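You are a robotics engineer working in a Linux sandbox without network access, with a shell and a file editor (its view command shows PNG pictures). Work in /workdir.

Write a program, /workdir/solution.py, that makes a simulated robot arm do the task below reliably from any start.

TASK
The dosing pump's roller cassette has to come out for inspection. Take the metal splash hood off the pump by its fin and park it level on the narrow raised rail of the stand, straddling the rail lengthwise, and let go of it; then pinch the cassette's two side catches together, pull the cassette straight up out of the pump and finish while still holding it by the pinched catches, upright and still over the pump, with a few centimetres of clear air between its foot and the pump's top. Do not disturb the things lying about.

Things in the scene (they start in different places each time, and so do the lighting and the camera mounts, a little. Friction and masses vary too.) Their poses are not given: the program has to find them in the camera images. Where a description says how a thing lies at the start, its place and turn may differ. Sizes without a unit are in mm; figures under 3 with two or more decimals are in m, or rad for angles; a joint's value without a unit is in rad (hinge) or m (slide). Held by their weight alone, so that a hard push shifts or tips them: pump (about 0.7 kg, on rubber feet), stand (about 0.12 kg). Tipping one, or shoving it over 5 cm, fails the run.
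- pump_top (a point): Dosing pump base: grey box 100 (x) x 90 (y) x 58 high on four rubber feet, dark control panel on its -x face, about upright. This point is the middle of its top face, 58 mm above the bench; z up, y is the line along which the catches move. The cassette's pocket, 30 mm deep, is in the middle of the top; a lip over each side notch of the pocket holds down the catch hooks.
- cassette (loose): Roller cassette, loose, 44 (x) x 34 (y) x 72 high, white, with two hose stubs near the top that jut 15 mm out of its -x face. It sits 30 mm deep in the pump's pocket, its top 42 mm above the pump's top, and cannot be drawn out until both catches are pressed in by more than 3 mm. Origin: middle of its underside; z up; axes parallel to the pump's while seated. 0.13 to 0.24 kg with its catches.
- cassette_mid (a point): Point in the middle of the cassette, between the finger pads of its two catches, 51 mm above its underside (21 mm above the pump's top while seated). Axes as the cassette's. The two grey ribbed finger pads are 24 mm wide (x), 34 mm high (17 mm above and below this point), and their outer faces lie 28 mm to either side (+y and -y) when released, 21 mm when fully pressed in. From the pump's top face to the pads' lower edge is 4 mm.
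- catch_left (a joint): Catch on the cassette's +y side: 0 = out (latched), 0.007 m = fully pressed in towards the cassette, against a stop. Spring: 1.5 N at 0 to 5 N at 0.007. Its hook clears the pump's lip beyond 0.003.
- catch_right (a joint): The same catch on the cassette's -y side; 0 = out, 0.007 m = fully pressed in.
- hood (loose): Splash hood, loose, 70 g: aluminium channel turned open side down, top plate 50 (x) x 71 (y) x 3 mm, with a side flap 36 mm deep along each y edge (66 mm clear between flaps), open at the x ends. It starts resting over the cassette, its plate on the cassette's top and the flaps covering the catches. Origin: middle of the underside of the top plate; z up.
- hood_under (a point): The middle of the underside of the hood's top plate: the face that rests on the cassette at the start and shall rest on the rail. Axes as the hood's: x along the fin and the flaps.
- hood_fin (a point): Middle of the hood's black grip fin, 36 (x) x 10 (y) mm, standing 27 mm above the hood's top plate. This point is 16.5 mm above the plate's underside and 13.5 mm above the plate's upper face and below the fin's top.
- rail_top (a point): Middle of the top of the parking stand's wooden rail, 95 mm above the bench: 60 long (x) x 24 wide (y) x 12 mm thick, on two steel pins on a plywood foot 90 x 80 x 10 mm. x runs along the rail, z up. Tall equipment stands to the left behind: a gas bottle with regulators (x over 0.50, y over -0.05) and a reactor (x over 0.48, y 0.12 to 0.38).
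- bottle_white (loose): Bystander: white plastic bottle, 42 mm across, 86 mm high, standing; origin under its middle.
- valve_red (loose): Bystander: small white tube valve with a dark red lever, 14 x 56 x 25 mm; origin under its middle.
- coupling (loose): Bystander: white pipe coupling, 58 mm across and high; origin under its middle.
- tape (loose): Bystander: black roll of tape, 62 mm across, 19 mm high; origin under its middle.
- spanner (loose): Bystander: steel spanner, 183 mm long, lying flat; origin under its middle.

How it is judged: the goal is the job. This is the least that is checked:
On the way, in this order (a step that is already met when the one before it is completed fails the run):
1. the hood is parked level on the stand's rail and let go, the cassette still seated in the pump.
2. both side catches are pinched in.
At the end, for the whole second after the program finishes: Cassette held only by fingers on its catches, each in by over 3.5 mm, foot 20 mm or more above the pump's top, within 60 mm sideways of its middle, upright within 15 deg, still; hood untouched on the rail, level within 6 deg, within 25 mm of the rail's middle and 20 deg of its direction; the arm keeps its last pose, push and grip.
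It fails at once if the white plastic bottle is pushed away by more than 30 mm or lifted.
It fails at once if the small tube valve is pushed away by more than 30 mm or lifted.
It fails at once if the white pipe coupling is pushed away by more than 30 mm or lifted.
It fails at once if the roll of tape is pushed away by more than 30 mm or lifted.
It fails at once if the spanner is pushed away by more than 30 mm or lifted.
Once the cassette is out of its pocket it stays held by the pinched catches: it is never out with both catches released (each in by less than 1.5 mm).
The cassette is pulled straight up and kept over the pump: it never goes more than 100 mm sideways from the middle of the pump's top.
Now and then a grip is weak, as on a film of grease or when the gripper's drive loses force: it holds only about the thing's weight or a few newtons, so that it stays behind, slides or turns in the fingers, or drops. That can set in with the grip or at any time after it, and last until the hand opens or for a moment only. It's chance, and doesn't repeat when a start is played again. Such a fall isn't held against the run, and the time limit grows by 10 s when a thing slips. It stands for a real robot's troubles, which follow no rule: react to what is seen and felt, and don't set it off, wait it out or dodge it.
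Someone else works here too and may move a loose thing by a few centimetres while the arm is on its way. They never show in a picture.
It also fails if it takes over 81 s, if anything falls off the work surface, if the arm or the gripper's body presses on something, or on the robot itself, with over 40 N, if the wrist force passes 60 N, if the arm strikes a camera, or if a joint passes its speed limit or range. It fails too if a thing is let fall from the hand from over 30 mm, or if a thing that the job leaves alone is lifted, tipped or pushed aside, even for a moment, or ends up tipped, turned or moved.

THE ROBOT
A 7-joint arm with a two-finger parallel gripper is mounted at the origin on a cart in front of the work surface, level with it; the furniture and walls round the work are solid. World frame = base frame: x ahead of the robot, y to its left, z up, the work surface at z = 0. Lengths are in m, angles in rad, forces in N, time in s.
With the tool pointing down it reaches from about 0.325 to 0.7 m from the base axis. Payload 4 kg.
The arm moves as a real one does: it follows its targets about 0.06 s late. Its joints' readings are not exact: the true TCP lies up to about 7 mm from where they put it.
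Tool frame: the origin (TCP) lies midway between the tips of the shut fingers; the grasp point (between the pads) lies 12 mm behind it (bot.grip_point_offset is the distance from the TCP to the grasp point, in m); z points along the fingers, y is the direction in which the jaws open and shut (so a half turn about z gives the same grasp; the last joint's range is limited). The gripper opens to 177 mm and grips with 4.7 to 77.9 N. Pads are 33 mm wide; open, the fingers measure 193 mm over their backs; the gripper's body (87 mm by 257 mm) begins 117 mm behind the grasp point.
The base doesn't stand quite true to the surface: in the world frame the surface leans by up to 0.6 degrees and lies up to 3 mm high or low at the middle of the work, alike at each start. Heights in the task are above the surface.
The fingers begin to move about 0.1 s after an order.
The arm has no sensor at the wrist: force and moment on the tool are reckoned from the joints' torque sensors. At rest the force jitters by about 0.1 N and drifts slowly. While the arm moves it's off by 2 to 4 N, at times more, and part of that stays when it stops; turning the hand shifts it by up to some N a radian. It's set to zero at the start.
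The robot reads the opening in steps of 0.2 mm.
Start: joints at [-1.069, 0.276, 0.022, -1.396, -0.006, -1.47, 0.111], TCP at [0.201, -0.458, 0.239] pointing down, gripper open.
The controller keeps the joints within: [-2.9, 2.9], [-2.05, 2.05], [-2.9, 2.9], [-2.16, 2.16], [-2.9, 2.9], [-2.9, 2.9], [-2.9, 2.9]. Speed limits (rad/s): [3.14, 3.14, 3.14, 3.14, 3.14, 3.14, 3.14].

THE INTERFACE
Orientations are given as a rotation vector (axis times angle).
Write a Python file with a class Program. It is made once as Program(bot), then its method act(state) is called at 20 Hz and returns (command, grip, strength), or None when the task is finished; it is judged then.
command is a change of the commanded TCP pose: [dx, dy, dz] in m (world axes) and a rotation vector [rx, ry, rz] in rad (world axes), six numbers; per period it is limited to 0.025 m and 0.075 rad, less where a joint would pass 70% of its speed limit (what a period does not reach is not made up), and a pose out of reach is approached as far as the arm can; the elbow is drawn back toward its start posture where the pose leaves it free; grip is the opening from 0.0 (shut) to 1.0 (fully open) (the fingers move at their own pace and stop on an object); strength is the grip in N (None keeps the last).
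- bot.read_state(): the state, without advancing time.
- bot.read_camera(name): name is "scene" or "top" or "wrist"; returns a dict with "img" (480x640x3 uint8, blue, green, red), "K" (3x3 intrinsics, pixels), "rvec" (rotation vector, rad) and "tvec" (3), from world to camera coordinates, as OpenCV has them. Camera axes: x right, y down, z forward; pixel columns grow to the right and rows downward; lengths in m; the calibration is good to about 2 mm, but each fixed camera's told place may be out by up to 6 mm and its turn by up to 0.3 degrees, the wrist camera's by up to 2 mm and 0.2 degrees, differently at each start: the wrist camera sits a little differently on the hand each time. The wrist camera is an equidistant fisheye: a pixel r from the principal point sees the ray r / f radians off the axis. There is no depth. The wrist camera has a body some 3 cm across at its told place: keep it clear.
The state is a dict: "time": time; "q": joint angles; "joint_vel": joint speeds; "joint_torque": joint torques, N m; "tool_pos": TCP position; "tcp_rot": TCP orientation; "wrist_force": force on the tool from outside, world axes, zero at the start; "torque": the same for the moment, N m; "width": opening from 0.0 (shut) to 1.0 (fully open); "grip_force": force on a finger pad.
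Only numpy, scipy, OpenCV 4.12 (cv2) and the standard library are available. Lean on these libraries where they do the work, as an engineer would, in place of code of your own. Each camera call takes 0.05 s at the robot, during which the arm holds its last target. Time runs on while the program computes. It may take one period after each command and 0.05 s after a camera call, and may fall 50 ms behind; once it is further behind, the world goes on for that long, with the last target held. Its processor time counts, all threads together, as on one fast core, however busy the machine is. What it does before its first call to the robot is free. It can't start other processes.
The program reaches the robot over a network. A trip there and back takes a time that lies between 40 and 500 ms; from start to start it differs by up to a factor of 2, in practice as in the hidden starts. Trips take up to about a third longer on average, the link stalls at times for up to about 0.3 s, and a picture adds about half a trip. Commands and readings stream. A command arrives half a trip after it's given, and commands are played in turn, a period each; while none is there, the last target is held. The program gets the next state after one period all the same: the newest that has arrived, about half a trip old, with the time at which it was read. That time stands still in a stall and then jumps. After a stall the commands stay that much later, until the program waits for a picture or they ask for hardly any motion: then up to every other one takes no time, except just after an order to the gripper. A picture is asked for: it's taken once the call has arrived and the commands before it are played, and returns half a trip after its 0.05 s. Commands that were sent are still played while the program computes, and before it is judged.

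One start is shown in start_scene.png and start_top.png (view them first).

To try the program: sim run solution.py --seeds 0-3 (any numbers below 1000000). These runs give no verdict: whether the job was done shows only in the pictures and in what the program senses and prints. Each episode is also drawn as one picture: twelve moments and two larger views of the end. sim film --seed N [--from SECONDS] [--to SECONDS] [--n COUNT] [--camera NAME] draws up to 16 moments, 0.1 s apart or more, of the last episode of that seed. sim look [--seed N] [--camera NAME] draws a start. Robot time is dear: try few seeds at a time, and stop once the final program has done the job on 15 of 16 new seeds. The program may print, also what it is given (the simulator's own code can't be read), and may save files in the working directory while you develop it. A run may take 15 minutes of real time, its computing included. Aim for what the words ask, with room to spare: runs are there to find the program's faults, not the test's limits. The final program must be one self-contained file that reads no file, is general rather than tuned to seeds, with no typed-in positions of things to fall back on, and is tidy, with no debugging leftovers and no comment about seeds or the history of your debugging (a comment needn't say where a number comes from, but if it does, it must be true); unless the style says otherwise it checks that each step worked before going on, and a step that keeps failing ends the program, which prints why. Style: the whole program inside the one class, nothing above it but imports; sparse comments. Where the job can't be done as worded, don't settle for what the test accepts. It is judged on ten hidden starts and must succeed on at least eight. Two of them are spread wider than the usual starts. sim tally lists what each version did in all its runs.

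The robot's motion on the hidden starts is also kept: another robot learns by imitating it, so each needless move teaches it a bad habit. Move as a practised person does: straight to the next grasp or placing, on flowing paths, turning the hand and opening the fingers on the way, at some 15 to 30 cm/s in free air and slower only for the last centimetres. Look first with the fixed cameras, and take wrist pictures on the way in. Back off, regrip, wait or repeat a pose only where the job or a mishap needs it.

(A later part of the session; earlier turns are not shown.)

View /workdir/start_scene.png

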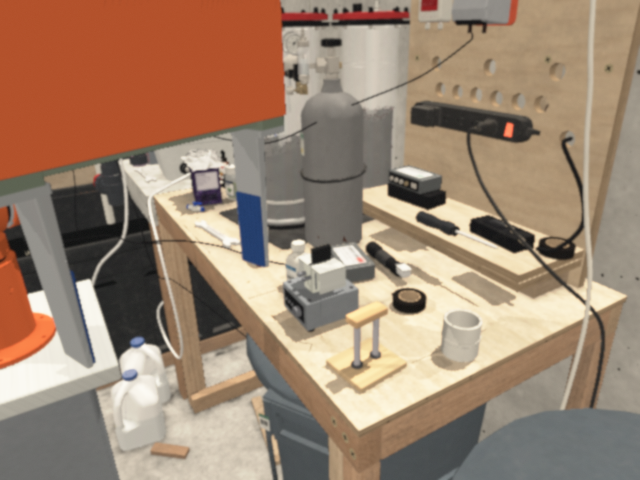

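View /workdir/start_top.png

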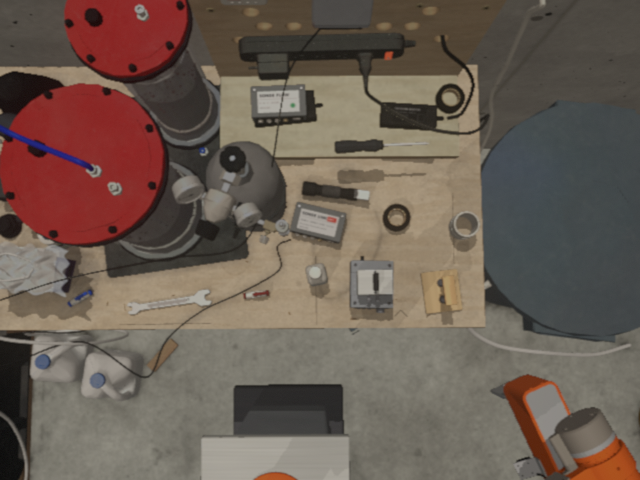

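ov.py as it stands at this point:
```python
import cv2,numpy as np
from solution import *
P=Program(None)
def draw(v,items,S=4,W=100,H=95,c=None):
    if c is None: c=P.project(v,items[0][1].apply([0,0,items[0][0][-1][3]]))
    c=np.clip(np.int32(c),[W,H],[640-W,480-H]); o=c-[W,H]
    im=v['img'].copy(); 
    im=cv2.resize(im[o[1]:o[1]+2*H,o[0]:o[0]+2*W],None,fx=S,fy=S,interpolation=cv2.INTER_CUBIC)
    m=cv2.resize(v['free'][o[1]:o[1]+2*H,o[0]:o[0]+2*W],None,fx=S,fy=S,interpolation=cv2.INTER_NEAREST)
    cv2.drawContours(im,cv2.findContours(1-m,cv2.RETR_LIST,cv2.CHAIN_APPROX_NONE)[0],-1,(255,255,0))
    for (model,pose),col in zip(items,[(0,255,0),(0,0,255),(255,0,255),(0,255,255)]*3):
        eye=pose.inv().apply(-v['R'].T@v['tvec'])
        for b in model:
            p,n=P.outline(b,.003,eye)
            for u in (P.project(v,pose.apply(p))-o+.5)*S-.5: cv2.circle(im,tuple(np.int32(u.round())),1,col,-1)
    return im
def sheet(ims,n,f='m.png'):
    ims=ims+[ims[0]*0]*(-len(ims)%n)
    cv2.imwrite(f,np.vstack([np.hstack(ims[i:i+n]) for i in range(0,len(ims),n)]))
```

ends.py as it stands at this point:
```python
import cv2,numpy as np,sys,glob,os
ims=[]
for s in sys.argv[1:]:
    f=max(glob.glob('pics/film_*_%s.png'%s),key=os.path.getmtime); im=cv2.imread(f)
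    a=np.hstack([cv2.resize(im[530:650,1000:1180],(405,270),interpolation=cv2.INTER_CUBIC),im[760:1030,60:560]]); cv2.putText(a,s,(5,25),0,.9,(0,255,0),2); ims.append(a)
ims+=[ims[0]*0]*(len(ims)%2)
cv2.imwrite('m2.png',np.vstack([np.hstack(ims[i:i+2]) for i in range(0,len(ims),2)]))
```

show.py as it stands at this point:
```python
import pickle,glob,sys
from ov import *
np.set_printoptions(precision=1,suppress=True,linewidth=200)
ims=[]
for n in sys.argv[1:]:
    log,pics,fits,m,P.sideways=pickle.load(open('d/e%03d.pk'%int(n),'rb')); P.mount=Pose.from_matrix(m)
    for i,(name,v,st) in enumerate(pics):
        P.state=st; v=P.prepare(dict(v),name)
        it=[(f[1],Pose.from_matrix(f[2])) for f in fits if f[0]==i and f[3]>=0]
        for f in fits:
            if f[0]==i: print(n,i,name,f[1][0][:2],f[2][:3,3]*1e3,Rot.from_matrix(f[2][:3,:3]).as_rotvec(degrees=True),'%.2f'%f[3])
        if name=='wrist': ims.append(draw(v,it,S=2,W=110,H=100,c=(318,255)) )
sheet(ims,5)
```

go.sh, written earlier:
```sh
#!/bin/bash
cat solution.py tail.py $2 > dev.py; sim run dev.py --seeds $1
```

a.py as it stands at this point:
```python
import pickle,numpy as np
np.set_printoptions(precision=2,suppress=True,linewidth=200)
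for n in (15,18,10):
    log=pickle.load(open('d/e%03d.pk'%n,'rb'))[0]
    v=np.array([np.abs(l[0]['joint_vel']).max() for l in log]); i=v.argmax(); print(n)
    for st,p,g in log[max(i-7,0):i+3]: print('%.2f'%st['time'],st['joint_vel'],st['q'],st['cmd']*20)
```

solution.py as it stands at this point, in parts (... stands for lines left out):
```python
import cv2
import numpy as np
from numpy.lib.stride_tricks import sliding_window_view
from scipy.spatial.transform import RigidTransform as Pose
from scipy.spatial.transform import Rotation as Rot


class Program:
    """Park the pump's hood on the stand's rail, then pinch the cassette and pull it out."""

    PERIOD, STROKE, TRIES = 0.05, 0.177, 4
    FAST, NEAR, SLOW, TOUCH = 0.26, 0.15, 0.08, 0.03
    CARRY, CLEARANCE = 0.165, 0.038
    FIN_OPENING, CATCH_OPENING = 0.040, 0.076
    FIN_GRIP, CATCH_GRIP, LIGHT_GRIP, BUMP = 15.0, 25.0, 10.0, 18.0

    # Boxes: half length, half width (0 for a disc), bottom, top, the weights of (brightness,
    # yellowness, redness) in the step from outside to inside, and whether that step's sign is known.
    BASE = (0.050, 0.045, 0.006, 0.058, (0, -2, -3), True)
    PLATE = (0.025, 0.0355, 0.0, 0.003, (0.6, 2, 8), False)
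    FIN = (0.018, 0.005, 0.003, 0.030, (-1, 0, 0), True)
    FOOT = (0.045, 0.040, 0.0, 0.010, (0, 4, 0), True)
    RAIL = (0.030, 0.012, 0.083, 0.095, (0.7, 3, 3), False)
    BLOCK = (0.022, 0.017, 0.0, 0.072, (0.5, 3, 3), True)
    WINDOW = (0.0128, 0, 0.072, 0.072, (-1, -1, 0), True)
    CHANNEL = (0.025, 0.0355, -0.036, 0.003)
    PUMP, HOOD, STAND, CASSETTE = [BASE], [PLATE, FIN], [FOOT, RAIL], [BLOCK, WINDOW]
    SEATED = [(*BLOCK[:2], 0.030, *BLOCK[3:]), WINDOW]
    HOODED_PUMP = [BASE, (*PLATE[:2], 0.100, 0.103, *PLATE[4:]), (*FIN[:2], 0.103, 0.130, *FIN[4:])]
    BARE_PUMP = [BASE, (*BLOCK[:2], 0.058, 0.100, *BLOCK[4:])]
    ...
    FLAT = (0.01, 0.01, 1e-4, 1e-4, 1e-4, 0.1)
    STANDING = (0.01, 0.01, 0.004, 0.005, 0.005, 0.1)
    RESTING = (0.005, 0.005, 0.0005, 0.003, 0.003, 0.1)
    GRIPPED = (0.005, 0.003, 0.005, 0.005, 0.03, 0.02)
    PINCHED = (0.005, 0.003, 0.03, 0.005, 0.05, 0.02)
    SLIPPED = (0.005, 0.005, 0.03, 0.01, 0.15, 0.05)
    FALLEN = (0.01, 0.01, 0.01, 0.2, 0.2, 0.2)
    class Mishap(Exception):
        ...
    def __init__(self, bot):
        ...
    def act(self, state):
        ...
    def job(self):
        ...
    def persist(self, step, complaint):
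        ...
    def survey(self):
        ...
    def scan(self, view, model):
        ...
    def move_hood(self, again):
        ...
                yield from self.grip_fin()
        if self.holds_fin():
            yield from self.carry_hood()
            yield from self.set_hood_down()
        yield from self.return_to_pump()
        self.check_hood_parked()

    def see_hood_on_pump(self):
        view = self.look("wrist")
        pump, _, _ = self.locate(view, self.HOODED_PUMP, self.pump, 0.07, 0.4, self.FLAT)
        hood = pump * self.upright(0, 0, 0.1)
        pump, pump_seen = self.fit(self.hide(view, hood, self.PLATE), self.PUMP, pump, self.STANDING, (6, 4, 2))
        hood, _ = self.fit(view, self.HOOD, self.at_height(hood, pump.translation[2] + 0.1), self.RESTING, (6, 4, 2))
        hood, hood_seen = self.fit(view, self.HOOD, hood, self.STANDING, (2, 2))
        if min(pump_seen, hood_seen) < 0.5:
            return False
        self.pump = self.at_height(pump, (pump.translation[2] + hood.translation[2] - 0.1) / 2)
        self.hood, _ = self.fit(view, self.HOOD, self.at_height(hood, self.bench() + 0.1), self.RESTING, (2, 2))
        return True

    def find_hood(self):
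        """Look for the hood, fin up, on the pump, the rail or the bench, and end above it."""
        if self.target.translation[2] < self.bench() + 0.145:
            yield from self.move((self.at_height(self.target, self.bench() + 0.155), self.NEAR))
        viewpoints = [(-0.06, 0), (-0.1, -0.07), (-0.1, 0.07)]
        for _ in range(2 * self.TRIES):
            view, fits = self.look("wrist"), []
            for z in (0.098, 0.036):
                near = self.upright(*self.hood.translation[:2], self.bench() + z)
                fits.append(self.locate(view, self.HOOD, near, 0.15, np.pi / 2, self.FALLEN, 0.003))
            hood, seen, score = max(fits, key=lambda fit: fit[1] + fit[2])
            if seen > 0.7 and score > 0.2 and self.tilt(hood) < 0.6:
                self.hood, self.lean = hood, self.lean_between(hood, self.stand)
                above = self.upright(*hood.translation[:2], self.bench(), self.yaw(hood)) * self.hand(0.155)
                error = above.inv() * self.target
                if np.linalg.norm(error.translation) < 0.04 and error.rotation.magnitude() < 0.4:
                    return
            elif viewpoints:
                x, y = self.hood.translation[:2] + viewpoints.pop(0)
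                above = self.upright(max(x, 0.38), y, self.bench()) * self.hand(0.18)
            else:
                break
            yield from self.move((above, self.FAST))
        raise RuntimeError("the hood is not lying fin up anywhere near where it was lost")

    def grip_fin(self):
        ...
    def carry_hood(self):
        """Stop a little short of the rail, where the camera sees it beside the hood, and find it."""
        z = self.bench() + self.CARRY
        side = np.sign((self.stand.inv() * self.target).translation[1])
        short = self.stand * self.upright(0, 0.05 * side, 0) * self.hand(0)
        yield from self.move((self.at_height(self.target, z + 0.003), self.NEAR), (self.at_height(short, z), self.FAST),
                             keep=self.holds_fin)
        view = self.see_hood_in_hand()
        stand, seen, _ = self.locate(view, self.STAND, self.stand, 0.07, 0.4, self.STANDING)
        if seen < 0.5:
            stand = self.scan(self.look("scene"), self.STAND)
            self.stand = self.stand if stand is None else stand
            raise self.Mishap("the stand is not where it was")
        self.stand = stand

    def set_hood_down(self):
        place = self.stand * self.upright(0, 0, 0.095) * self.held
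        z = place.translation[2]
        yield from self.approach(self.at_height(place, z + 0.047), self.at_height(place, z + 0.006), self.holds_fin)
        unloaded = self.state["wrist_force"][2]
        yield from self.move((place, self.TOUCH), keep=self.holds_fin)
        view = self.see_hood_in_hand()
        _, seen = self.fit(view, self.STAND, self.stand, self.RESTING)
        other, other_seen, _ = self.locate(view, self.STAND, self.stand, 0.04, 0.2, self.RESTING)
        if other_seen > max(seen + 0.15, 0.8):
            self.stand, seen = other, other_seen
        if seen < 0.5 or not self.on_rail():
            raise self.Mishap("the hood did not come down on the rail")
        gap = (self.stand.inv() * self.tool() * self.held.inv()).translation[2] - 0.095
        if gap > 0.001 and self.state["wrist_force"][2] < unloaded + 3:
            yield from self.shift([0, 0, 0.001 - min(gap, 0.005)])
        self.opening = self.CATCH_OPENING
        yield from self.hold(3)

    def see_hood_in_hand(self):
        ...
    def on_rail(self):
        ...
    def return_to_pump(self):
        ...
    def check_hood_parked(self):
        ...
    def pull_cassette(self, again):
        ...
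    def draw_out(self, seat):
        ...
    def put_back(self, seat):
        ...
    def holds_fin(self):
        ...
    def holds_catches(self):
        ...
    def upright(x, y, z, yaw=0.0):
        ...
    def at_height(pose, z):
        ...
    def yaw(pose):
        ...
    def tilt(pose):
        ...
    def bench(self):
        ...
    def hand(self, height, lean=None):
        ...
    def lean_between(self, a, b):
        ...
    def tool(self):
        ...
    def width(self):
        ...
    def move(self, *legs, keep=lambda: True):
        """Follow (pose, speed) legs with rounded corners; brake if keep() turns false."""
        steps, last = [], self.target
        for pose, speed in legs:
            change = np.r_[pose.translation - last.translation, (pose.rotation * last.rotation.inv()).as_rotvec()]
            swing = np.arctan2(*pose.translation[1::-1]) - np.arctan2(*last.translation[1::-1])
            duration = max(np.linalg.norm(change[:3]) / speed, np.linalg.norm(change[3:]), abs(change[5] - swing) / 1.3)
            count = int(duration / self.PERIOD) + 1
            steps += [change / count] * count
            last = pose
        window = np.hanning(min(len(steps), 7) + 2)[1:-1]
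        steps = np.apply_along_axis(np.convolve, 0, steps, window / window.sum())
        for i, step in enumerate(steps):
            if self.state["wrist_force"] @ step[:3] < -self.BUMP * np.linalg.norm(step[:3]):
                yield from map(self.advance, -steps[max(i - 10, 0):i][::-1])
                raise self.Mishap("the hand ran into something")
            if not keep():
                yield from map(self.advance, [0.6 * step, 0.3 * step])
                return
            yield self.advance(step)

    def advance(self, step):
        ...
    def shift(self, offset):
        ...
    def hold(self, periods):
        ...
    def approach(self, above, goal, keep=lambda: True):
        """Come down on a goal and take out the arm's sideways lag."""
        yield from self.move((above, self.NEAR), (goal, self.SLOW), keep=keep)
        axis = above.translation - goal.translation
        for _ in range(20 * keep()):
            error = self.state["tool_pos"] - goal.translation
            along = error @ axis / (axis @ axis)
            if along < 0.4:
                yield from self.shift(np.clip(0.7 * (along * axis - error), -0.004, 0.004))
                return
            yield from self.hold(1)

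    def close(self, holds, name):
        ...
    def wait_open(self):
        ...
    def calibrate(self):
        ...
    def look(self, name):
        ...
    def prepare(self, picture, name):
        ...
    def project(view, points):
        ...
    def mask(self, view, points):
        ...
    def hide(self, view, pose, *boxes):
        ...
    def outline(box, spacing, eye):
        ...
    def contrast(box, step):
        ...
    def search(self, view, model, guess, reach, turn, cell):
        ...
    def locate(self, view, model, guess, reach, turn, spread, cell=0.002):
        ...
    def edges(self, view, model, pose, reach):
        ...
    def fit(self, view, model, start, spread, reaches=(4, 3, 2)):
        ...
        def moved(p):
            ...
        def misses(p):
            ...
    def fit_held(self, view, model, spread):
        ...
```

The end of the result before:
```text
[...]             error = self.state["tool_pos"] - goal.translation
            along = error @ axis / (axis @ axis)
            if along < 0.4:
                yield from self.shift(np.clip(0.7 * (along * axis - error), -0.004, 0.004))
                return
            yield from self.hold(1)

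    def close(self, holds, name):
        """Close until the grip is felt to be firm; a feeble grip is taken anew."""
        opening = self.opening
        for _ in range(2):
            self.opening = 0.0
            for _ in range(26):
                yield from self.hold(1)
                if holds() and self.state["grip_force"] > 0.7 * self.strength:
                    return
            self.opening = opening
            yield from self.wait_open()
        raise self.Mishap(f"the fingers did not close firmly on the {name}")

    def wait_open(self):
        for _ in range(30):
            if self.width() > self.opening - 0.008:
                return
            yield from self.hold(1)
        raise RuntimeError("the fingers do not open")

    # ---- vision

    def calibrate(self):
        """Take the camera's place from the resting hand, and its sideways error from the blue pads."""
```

```bash
cd /workdir; python3 - <<'E'
s=open('solution.py').read()
def rep(a,b):
    global s
    assert s.count(a)==1,(a,s.count(a)); s=s.replace(a,b)
rep('''        for _ in range(20 * keep()):
''','''        if not keep():
            return
        for _ in range(20):
''')
rep("near = self.upright(*self.hood.translation[:2], self.bench() + z)","near = self.upright(*self.hood.translation[:2], self.bench() + z, self.yaw(self.hood))")
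rep('''    FAST, NEAR, SLOW, TOUCH = 0.26, 0.15, 0.08, 0.03
    CARRY, CLEARANCE = 0.165, 0.038
    FIN_OPENING, CATCH_OPENING = 0.040, 0.076
    FIN_GRIP, CATCH_GRIP, LIGHT_GRIP, BUMP = 15.0, 25.0, 10.0, 18.0
''','''    FAST, NEAR, SLOW, TOUCH = 0.26, 0.15, 0.08, 0.03  # m/s
    CARRY, CLEARANCE = 0.165, 0.038  # TCP above the bench; cassette's foot above the pump
    FIN_OPENING, CATCH_OPENING = 0.040, 0.076
    FIN_GRIP, CATCH_GRIP, LIGHT_GRIP, BUMP = 15.0, 25.0, 10.0, 18.0  # N
''')
open('solution.py','w').write(s)
E
cat > a.py <<'E'
import pickle
from ov import *
for n in (8,9,10,11,12,14,15,17,18,19,20,21,22):
    log,pics,fits,m,P.sideways=pickle.load(open('d/e%03d.pk'%n,'rb')); P.mount=Pose.from_matrix(m)
    f=[f for f in fits if f[1][0][0]==.045][-1]; i=f[0]; st=Pose.from_matrix(f[2])
    P.state=pics[i][2]; v=P.prepare(dict(pics[i][1]),'wrist'); h=Pose.from_matrix([f for f in fits if f[0]==i][0][2]); v=P.hide(v,h,P.CHANNEL); o=[]
    for d in ((0,0),(.002,.002),(0,.013),(0,-.02),(.015,0),(-.02,0),(.012,.02)):
        s=st*P.upright(*d,0); _,seen=P.fit(v,P.STAND,s,P.RESTING); ot,q,_=P.locate(v,P.STAND,s,.04,.2,P.RESTING)
        moved=q>max(seen+.15,.8) and np.linalg.norm(ot.translation-s.translation)>.007
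        o.append('%.2f/%.2f%s'%(seen,q,'!' if moved or max(seen,q if q>max(seen+.15,.8) else 0)<.5 else ' '))
    print(n,*o)
E
python3 a.py
```

```text
8 0.93/0.98  0.91/0.98  0.33/0.98! 0.30/0.98! 0.24/0.98! 0.16/0.98! 0.06/0.98!
9 1.00/0.98  1.00/1.00  0.37/0.98! 0.48/0.96! 0.26/1.00! 0.06/0.98! 0.06/0.98!
10 1.00/0.97  1.00/0.97  0.38/0.97! 0.34/0.94! 0.16/0.97! 0.00/0.97! 0.04/0.97!
11 0.96/0.94  0.96/0.94  0.34/0.94! 0.32/0.94! 0.25/0.96! 0.00/0.94! 0.05/0.94!
12 0.87/0.84  0.85/0.85  0.35/0.85! 0.37/0.85! 0.34/0.85! 0.32/0.87! 0.14/0.84!
14 0.98/0.94  0.98/0.96  0.33/1.00! 0.30/1.00! 0.36/0.94! 0.06/0.87! 0.05/0.94!
15 1.00/1.00  1.00/1.00  0.35/1.00! 0.45/1.00! 0.09/1.00! 0.00/1.00! 0.08/1.00!
17 0.96/0.89  0.96/0.94  0.34/0.89! 0.30/0.89! 0.34/0.89! 0.37/0.92! 0.05/0.91!
18 1.00/1.00  1.00/1.00  0.38/1.00! 0.30/1.00! 0.29/1.00! 0.06/1.00! 0.11/1.00!
19 0.90/0.82  0.90/0.82  0.34/0.82! 0.33/0.35! 0.38/0.81! 0.00/0.81! 0.13/0.81!
20 1.00/0.98  1.00/0.98  0.36/0.98! 0.33/0.98! 0.24/0.98! 0.06/0.98! 0.07/0.98!
21 1.00/1.00  1.00/1.00  0.37/1.00! 0.34/1.00! 0.16/1.00! 0.00/1.00! 0.05/1.00!
22 1.00/1.00  1.00/1.00  0.46/1.00! 0.27/1.00! 0.22/1.00! 0.00/1.00! 0.13/1.00!
```

```bash
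cd /workdir; python3 - <<'E'
s=open('solution.py').read()
a=s.index('''        view = self.see_hood_in_hand()
        _, seen = self.fit(view'''); b=s.index('''            raise self.Mishap("the hood did not come down''')
s=s[:a]+'''        _, seen = self.fit(self.see_hood_in_hand(), self.STAND, self.stand, self.RESTING)
        if seen < 0.6 or not self.on_rail():
'''+s[b:]
open('solution.py','w').write(s)
E
sim run solution.py --seeds 300-307 | grep -v drawn; python3 ends.py 300 301 302 303 304 305 306 307
```

View /workdir/m2.png

```text
seed 300: ran (13.9 s, 0.34 s of it while the program computed)
  peaks (forces smoothed over 0.04 s; joint_speed as a share of its limit): {'wrist_N': 9.07, 'joint_speed': 0.19}; upsets: ['stand was moved 15 mm at 2.2 s']
  printed:
    Done: hood parked, cassette held 38 mm above the pump.
seed 301: ran (14.97 s, 0.38 s of it while the program computed)
  peaks (forces smoothed over 0.04 s; joint_speed as a share of its limit): {'wrist_N': 4.96, 'joint_speed': 0.28}; upsets: ['stand was moved 23 mm at 5.5 s']
  printed:
    Done: hood parked, cassette held 39 mm above the pump.
seed 302: ran (15.33 s, 0.5 s of it while the program computed)
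  peaks (forces smoothed over 0.04 s; joint_speed as a share of its limit): {'wrist_N': 6.07, 'joint_speed': 0.26}; upsets: ['stand was moved 35 mm at 2.0 s']
  printed:
    Mishap: the stand is not where it was
    Done: hood parked, cassette held 39 mm above the pump.
seed 303: ran (15.22 s, 0.38 s of it while the program computed)
  peaks (forces smoothed over 0.04 s; joint_speed as a share of its limit): {'wrist_N': 5.18, 'joint_speed': 0.38}
  printed:
    Done: hood parked, cassette held 38 mm above the pump.
seed 304: ran (15.71 s, 0.62 s of it while the program computed)
  peaks (forces smoothed over 0.04 s; joint_speed as a share of its limit): {'wrist_N': 6.63, 'joint_speed': 0.39}
  printed:
    Done: hood parked, cassette held 38 mm above the pump.
seed 305: ran (14.64 s, 0.43 s of it while the program computed)
  peaks (forces smoothed over 0.04 s; joint_speed as a share of its limit): {'wrist_N': 8.47, 'joint_speed': 0.37}; upsets: ['stand was moved 32 mm at 2.0 s']
  printed:
    Done: hood parked, cassette held 39 mm above the pump.
seed 306: ran (14.69 s, 0.52 s of it while the program computed)
  peaks (forces smoothed over 0.04 s; joint_speed as a share of its limit): {'wrist_N': 5.59, 'joint_speed': 0.21}; upsets: ['stand was moved 31 mm at 1.8 s']
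  printed:
    Done: hood parked, cassette held 39 mm above the pump.
seed 307: ran (14.45 s, 0.48 s of it while the program computed)
  peaks (forces smoothed over 0.04 s; joint_speed as a share of its limit): {'wrist_N': 4.16, 'joint_speed': 0.18}
  printed:
    Done: hood parked, cassette held 39 mm above the pump.
8 run
```

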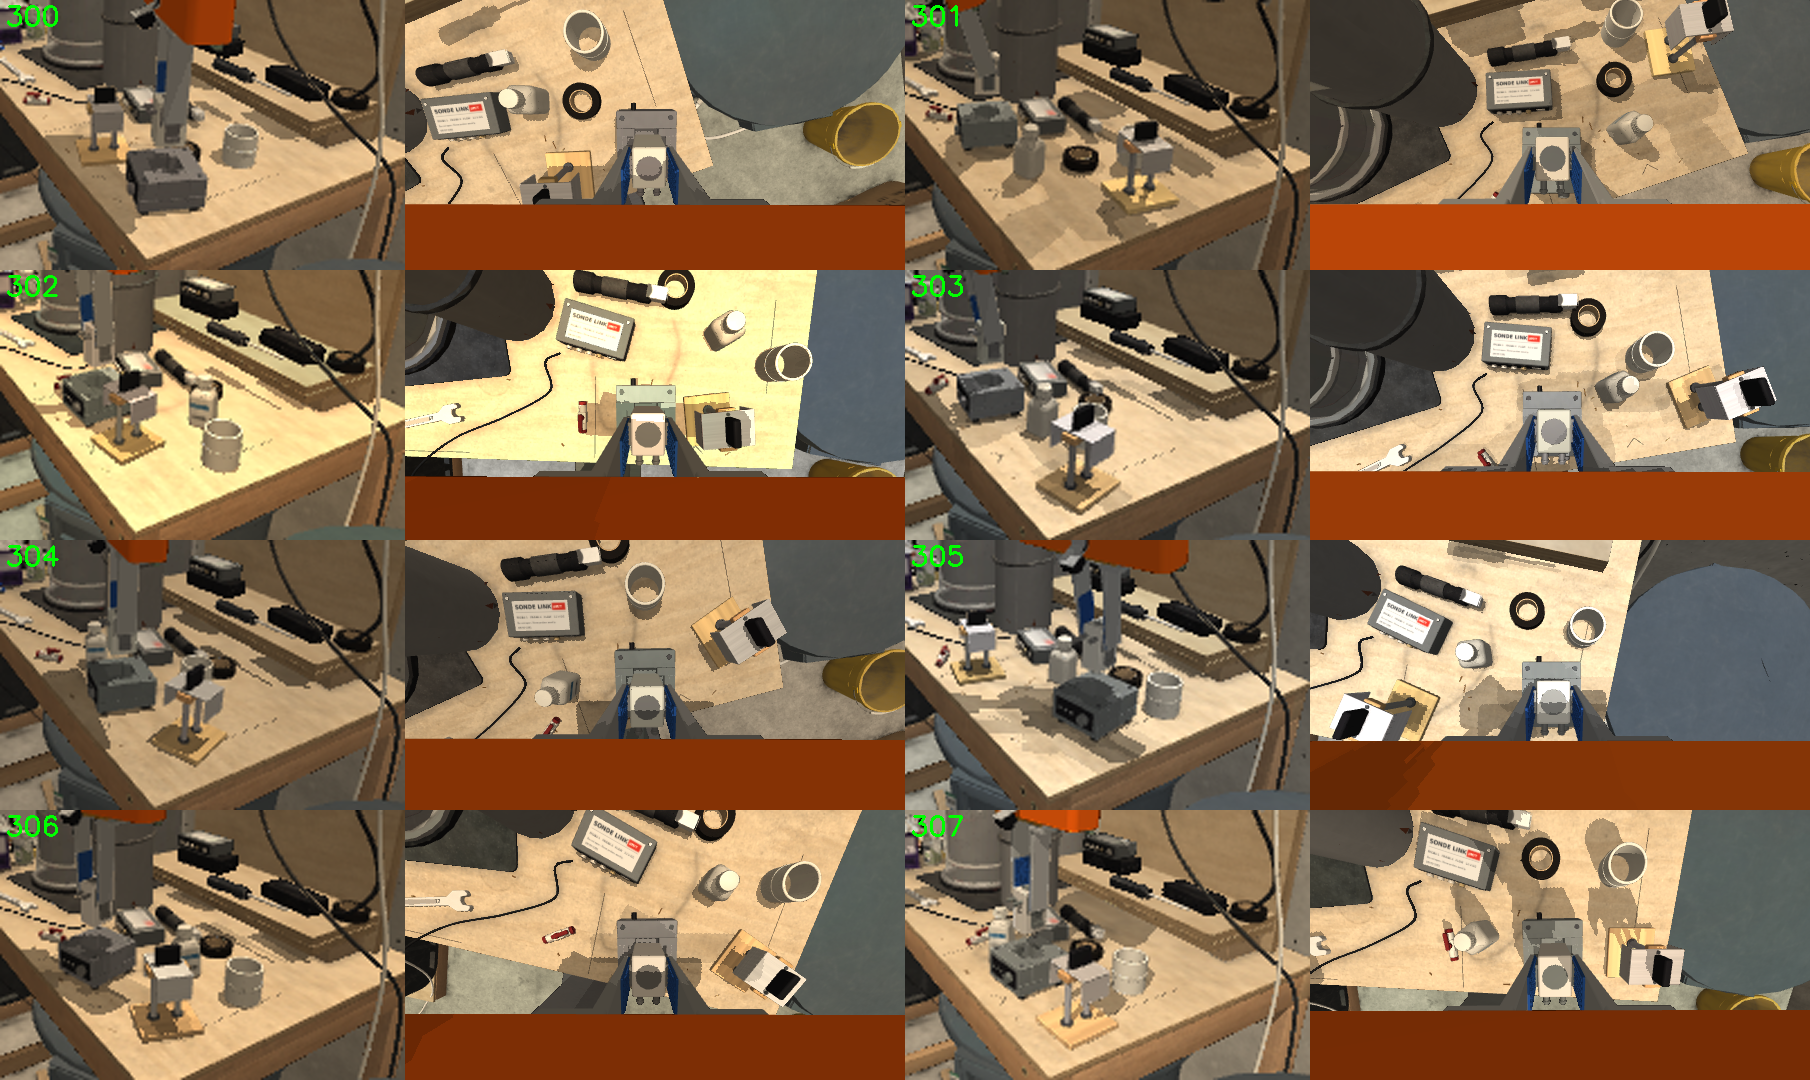

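```bash
cd /workdir; cat > a.py <<'E'
import pickle
from ov import *
np.set_printoptions(precision=1,suppress=True,linewidth=200)
for n in (6,7,8,9,10,11,12,14,15,17,18,19,20,21,22):
    log,pics,fits,m,P.sideways=pickle.load(open('d/e%03d.pk'%n,'rb')); P.mount=Pose.from_matrix(m)
    F=[Pose.from_matrix(f[2]) for f in fits if f[1][0][0]==.045 and f[3]>0]
    P.state=pics[1][2]; v=P.prepare(dict(pics[1][1]),'wrist')
    s,q,sc=P.locate(v,P.STAND,F[0],.06,.3,P.STANDING)
    print(n,'%.2f %.2f'%(q,sc),'vs final',(F[-1].inv()*s).translation*1e3,'%.1f'%np.degrees(P.yaw(F[-1].inv()*s)),'top vs final',(F[-1].inv()*F[0]).translation*1e3)
E
python3 a.py; ./go.sh 302; python3 show.py $(( $(ls d | wc -l)-1 )) | head -14
```

View /workdir/m.png

```text
6 0.76 0.57 vs final [ 1.6 -1.6 -3. ] -0.1 top vs final [-4.3 -2.   4.8]
7 0.90 0.49 vs final [15.9 -1.5 -3.6] -0.2 top vs final [ 4.  -4.8  4.3]
8 0.83 0.45 vs final [ 2.2 -0.8 -3.4] 0.1 top vs final [ 2.  -2.1  5. ]
9 0.98 0.42 vs final [-0.4  0.8 -3. ] -0.2 top vs final [5.4 0.6 3. ]
10 0.90 0.50 vs final [ 0.8 -0.9 -3.4] -0.1 top vs final [-0.5 -1.2 -0.1]
11 0.00 0.02 vs final [ 57.  -53.9   3.4] 11.4 top vs final [ -6.2 -12.4   3.4]
12 0.83 0.45 vs final [ 1.5 -0.3 -0.1] -0.2 top vs final [-4.7 -1.9  4.2]
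14 1.00 0.06 vs final [1.  2.  5.5] 1.1 top vs final [-11.7  -9.4   5.6]
15 0.99 0.46 vs final [-1.4  1.4 -5.8] 0.4 top vs final [-5.   0.8  1.9]
17 0.85 0.43 vs final [ 0.8 -1.7 -3. ] 0.1 top vs final [-1.8 -4.   6.5]
18 0.86 0.44 vs final [1.  0.5 0.2] -0.1 top vs final [-6.4 -0.5  6.1]
19 0.85 0.45 vs final [-0.2  0.6 -2.3] 0.1 top vs final [-9.2 -9.8  1.9]
20 0.86 0.39 vs final [  5.5 -21.6  -0.4] -0.3 top vs final [ -0.2 -17.3   6.4]
21 0.60 0.05 vs final [70.  24.1  2.4] -25.9 top vs final [-1.5 -6.4  2.8]
22 0.91 0.44 vs final [-3.5 22.4 -4.2] -0.1 top vs final [-9.6 15.7  0.5]
seed 302: ran (15.37 s, 0.58 s of it while the program computed)
  peaks (forces smoothed over 0.04 s; joint_speed as a share of its limit): {'wrist_N': 6.16, 'joint_speed': 0.26}; upsets: ['stand was moved 35 mm at 2.2 s']
  printed:
    Mishap: the stand is not where it was
    Done: hood parked, cassette held 39 mm above the pump.
    saved 23 lean 0.09 q4 -1.77 twwswwww
seed 302 drawn, picture: /workdir/pics/film_32_302.png
1 run
23 0 top (0.05, 0.045) [ 485.2 -185.    -0. ] [ 0.  -0.   1.9] 0.81
23 0 top (0.045, 0.04) [ 511.9 -306.2   -0. ] [ 0.  -0.   8.3] 0.88
23 1 wrist (0.05, 0.045) [ 481.2 -181.8    0. ] [ 0.  -0.   2.5] 0.55
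23 1 wrist (0.05, 0.045) [ 481.5 -178.7   -6.4] [ 0.  -0.   2.8] 1.00
23 1 wrist (0.025, 0.0355) [ 479.8 -181.9   93.6] [0. 0. 2.] 0.80
23 1 wrist (0.025, 0.0355) [ 480.1 -181.9   97.2] [0.  0.  1.7] 0.83
23 1 wrist (0.025, 0.0355) [ 479.8 -181.9   95.4] [0.  0.1 1.9] 0.72
23 2 wrist (0.025, 0.0355) [ 502.4 -263.   152.5] [-0.2  1.   7.9] 0.92
23 2 wrist (0.045, 0.04) [ 509.3 -357.3    0.2] [-0.  -0.   7.4] 0.20
23 3 scene (0.045, 0.04) [ 464.4 -299.5   -0. ] [-0.   0.   8.5] 0.46
23 4 wrist (0.025, 0.0355) [ 457.9 -253.8  150.9] [0.1 2.  8.6] 0.90
23 4 wrist (0.045, 0.04) [ 476.5 -291.2   -4.8] [ 0.3 -0.1  8.5] 0.88
23 5 wrist (0.025, 0.0355) [ 475.7 -291.7   91.1] [ 0.3 -0.4  7.9] 0.99
23 5 wrist (0.045, 0.04) [ 475.8 -291.6   -4.8] [ 0.3 -0.2  8.7] 0.82
```

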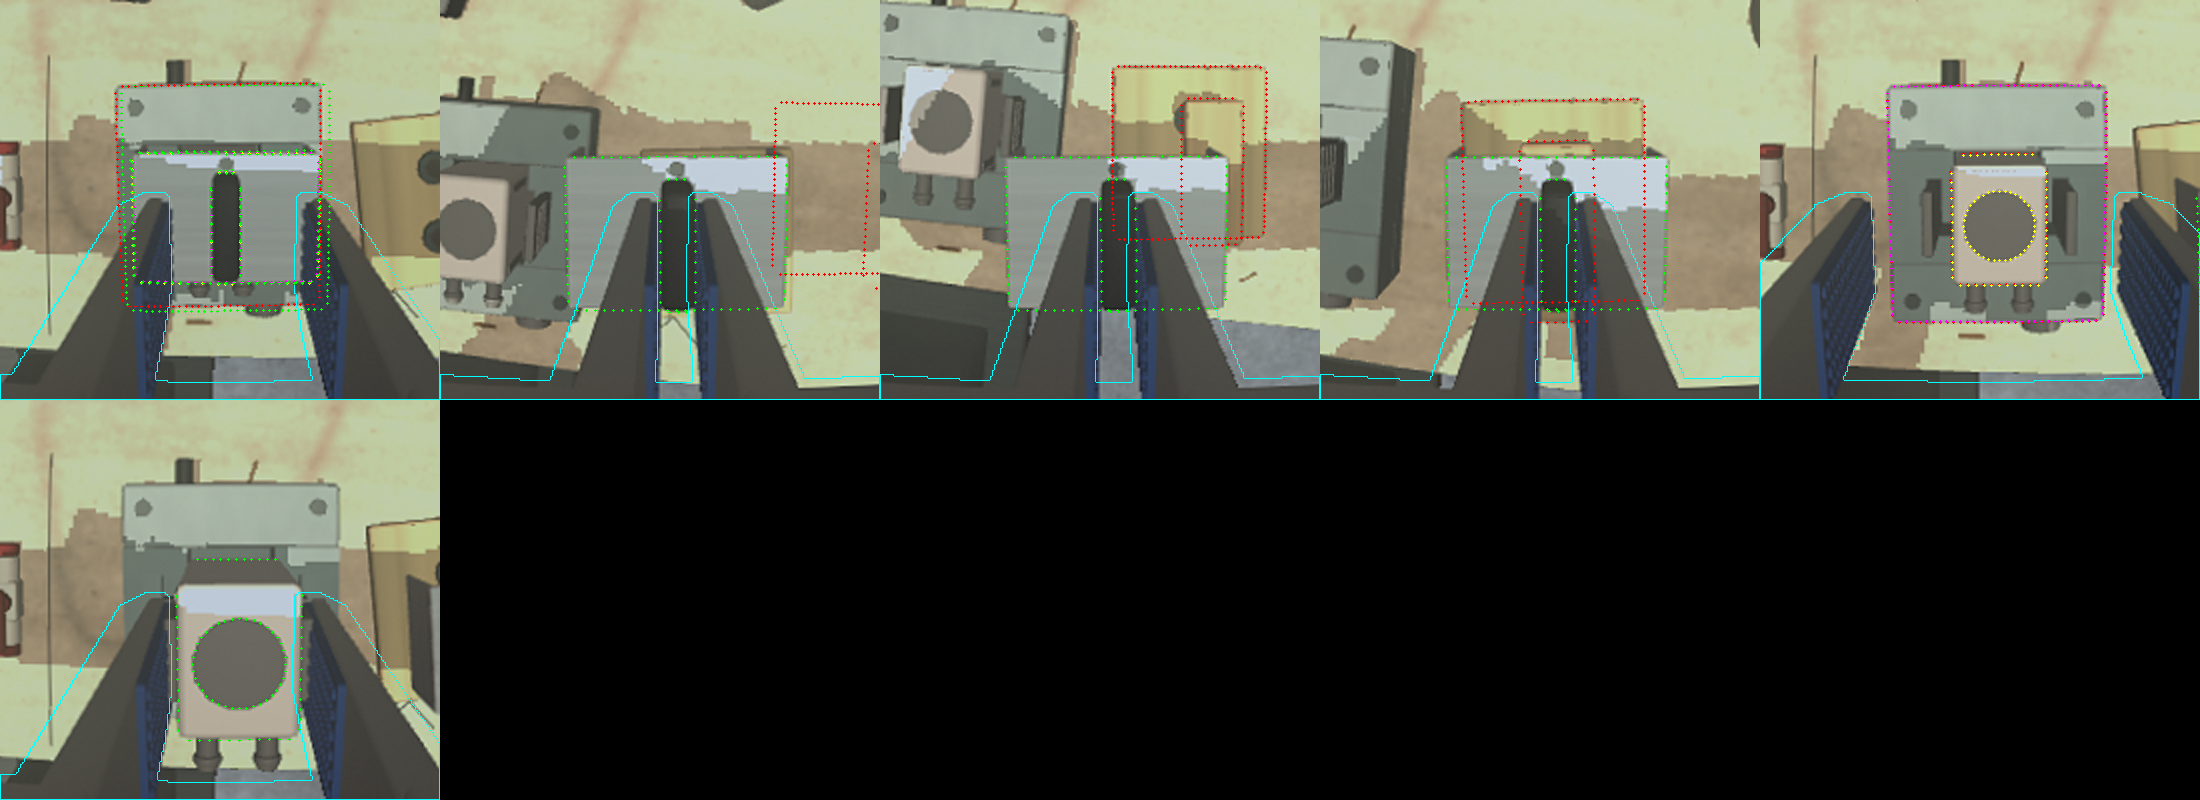

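```bash
cd /workdir; python3 - <<'E'
s=open('solution.py').read()
def rep(a,b):
    global s
    assert s.count(a)==1,(a,s.count(a)); s=s.replace(a,b)
rep('''self.bench() + 0.1), self.RESTING, (2, 2))
        return True
''','''self.bench() + 0.1), self.RESTING, (2, 2))
        stand, seen, score = self.locate(view, self.STAND, self.stand, 0.06, 0.3, self.STANDING)
        if seen > 0.7 and score > 0.25:
            self.stand = self.at_height(stand, self.bench())
        return True
''')
rep('''    def see_hood_on_pump(self):
''','''    def see_hood_on_pump(self):
        """Measure the pump and its hood from close by, and the stand too if it is in the picture."""
''')
rep('''        stand, seen, _ = self.locate(view, self.STAND, self.stand, 0.07, 0.4, self.STANDING)
        if seen < 0.5:
''','''        stand, seen, score = self.locate(view, self.STAND, self.stand, 0.07, 0.4, self.STANDING)
        if seen < 0.6 or score < 0.14:
''')
open('solution.py','w').write(s)
E
sim run solution.py --seeds 400-407 | grep -v drawn; python3 ends.py 400 401 402 403 404 405 406 407
```

View /workdir/m2.png

```text
seed 400: ran (14.86 s, 0.68 s of it while the program computed)
  peaks (forces smoothed over 0.04 s; joint_speed as a share of its limit): {'wrist_N': 6.89, 'joint_speed': 0.17}
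  printed:
    Done: hood parked, cassette held 38 mm above the pump.
seed 401: ran (13.84 s, 0.51 s of it while the program computed)
  peaks (forces smoothed over 0.04 s; joint_speed as a share of its limit): {'wrist_N': 4.23, 'joint_speed': 0.21}; upsets: ['stand was moved 19 mm at 2.1 s']
  printed:
    Done: hood parked, cassette held 39 mm above the pump.
seed 402: ran (13.73 s, 0.61 s of it while the program computed)
  peaks (forces smoothed over 0.04 s; joint_speed as a share of its limit): {'wrist_N': 5.84, 'joint_speed': 0.18}; upsets: ['stand was moved 20 mm at 1.7 s']
  printed:
    Done: hood parked, cassette held 38 mm above the pump.
seed 403: ran (14.84 s, 0.47 s of it while the program computed)
  peaks (forces smoothed over 0.04 s; joint_speed as a share of its limit): {'wrist_N': 6.36, 'joint_speed': 0.15}; upsets: ['stand was moved 28 mm at 2.0 s']
  printed:
    Done: hood parked, cassette held 39 mm above the pump.
seed 404: ran (15.77 s, 0.56 s of it while the program computed)
  peaks (forces smoothed over 0.04 s; joint_speed as a share of its limit): {'wrist_N': 10.25, 'joint_speed': 0.28}; upsets: ['stand was moved 27 mm at 5.8 s']
  printed:
    Done: hood parked, cassette held 38 mm above the pump.
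seed 405: ran (14.21 s, 0.75 s of it while the program computed)
  peaks (forces smoothed over 0.04 s; joint_speed as a share of its limit): {'wrist_N': 6.28, 'joint_speed': 0.21}
  printed:
    Done: hood parked, cassette held 38 mm above the pump.
seed 406: ran (14.62 s, 0.53 s of it while the program computed)
  peaks (forces smoothed over 0.04 s; joint_speed as a share of its limit): {'wrist_N': 5.44, 'joint_speed': 0.18}
  printed:
    Done: hood parked, cassette held 40 mm above the pump.
seed 407: ran (15.01 s, 0.5 s of it while the program computed)
  peaks (forces smoothed over 0.04 s; joint_speed as a share of its limit): {'wrist_N': 6.04, 'joint_speed': 0.31}
  printed:
    Done: hood parked, cassette held 39 mm above the pump.
8 run
```

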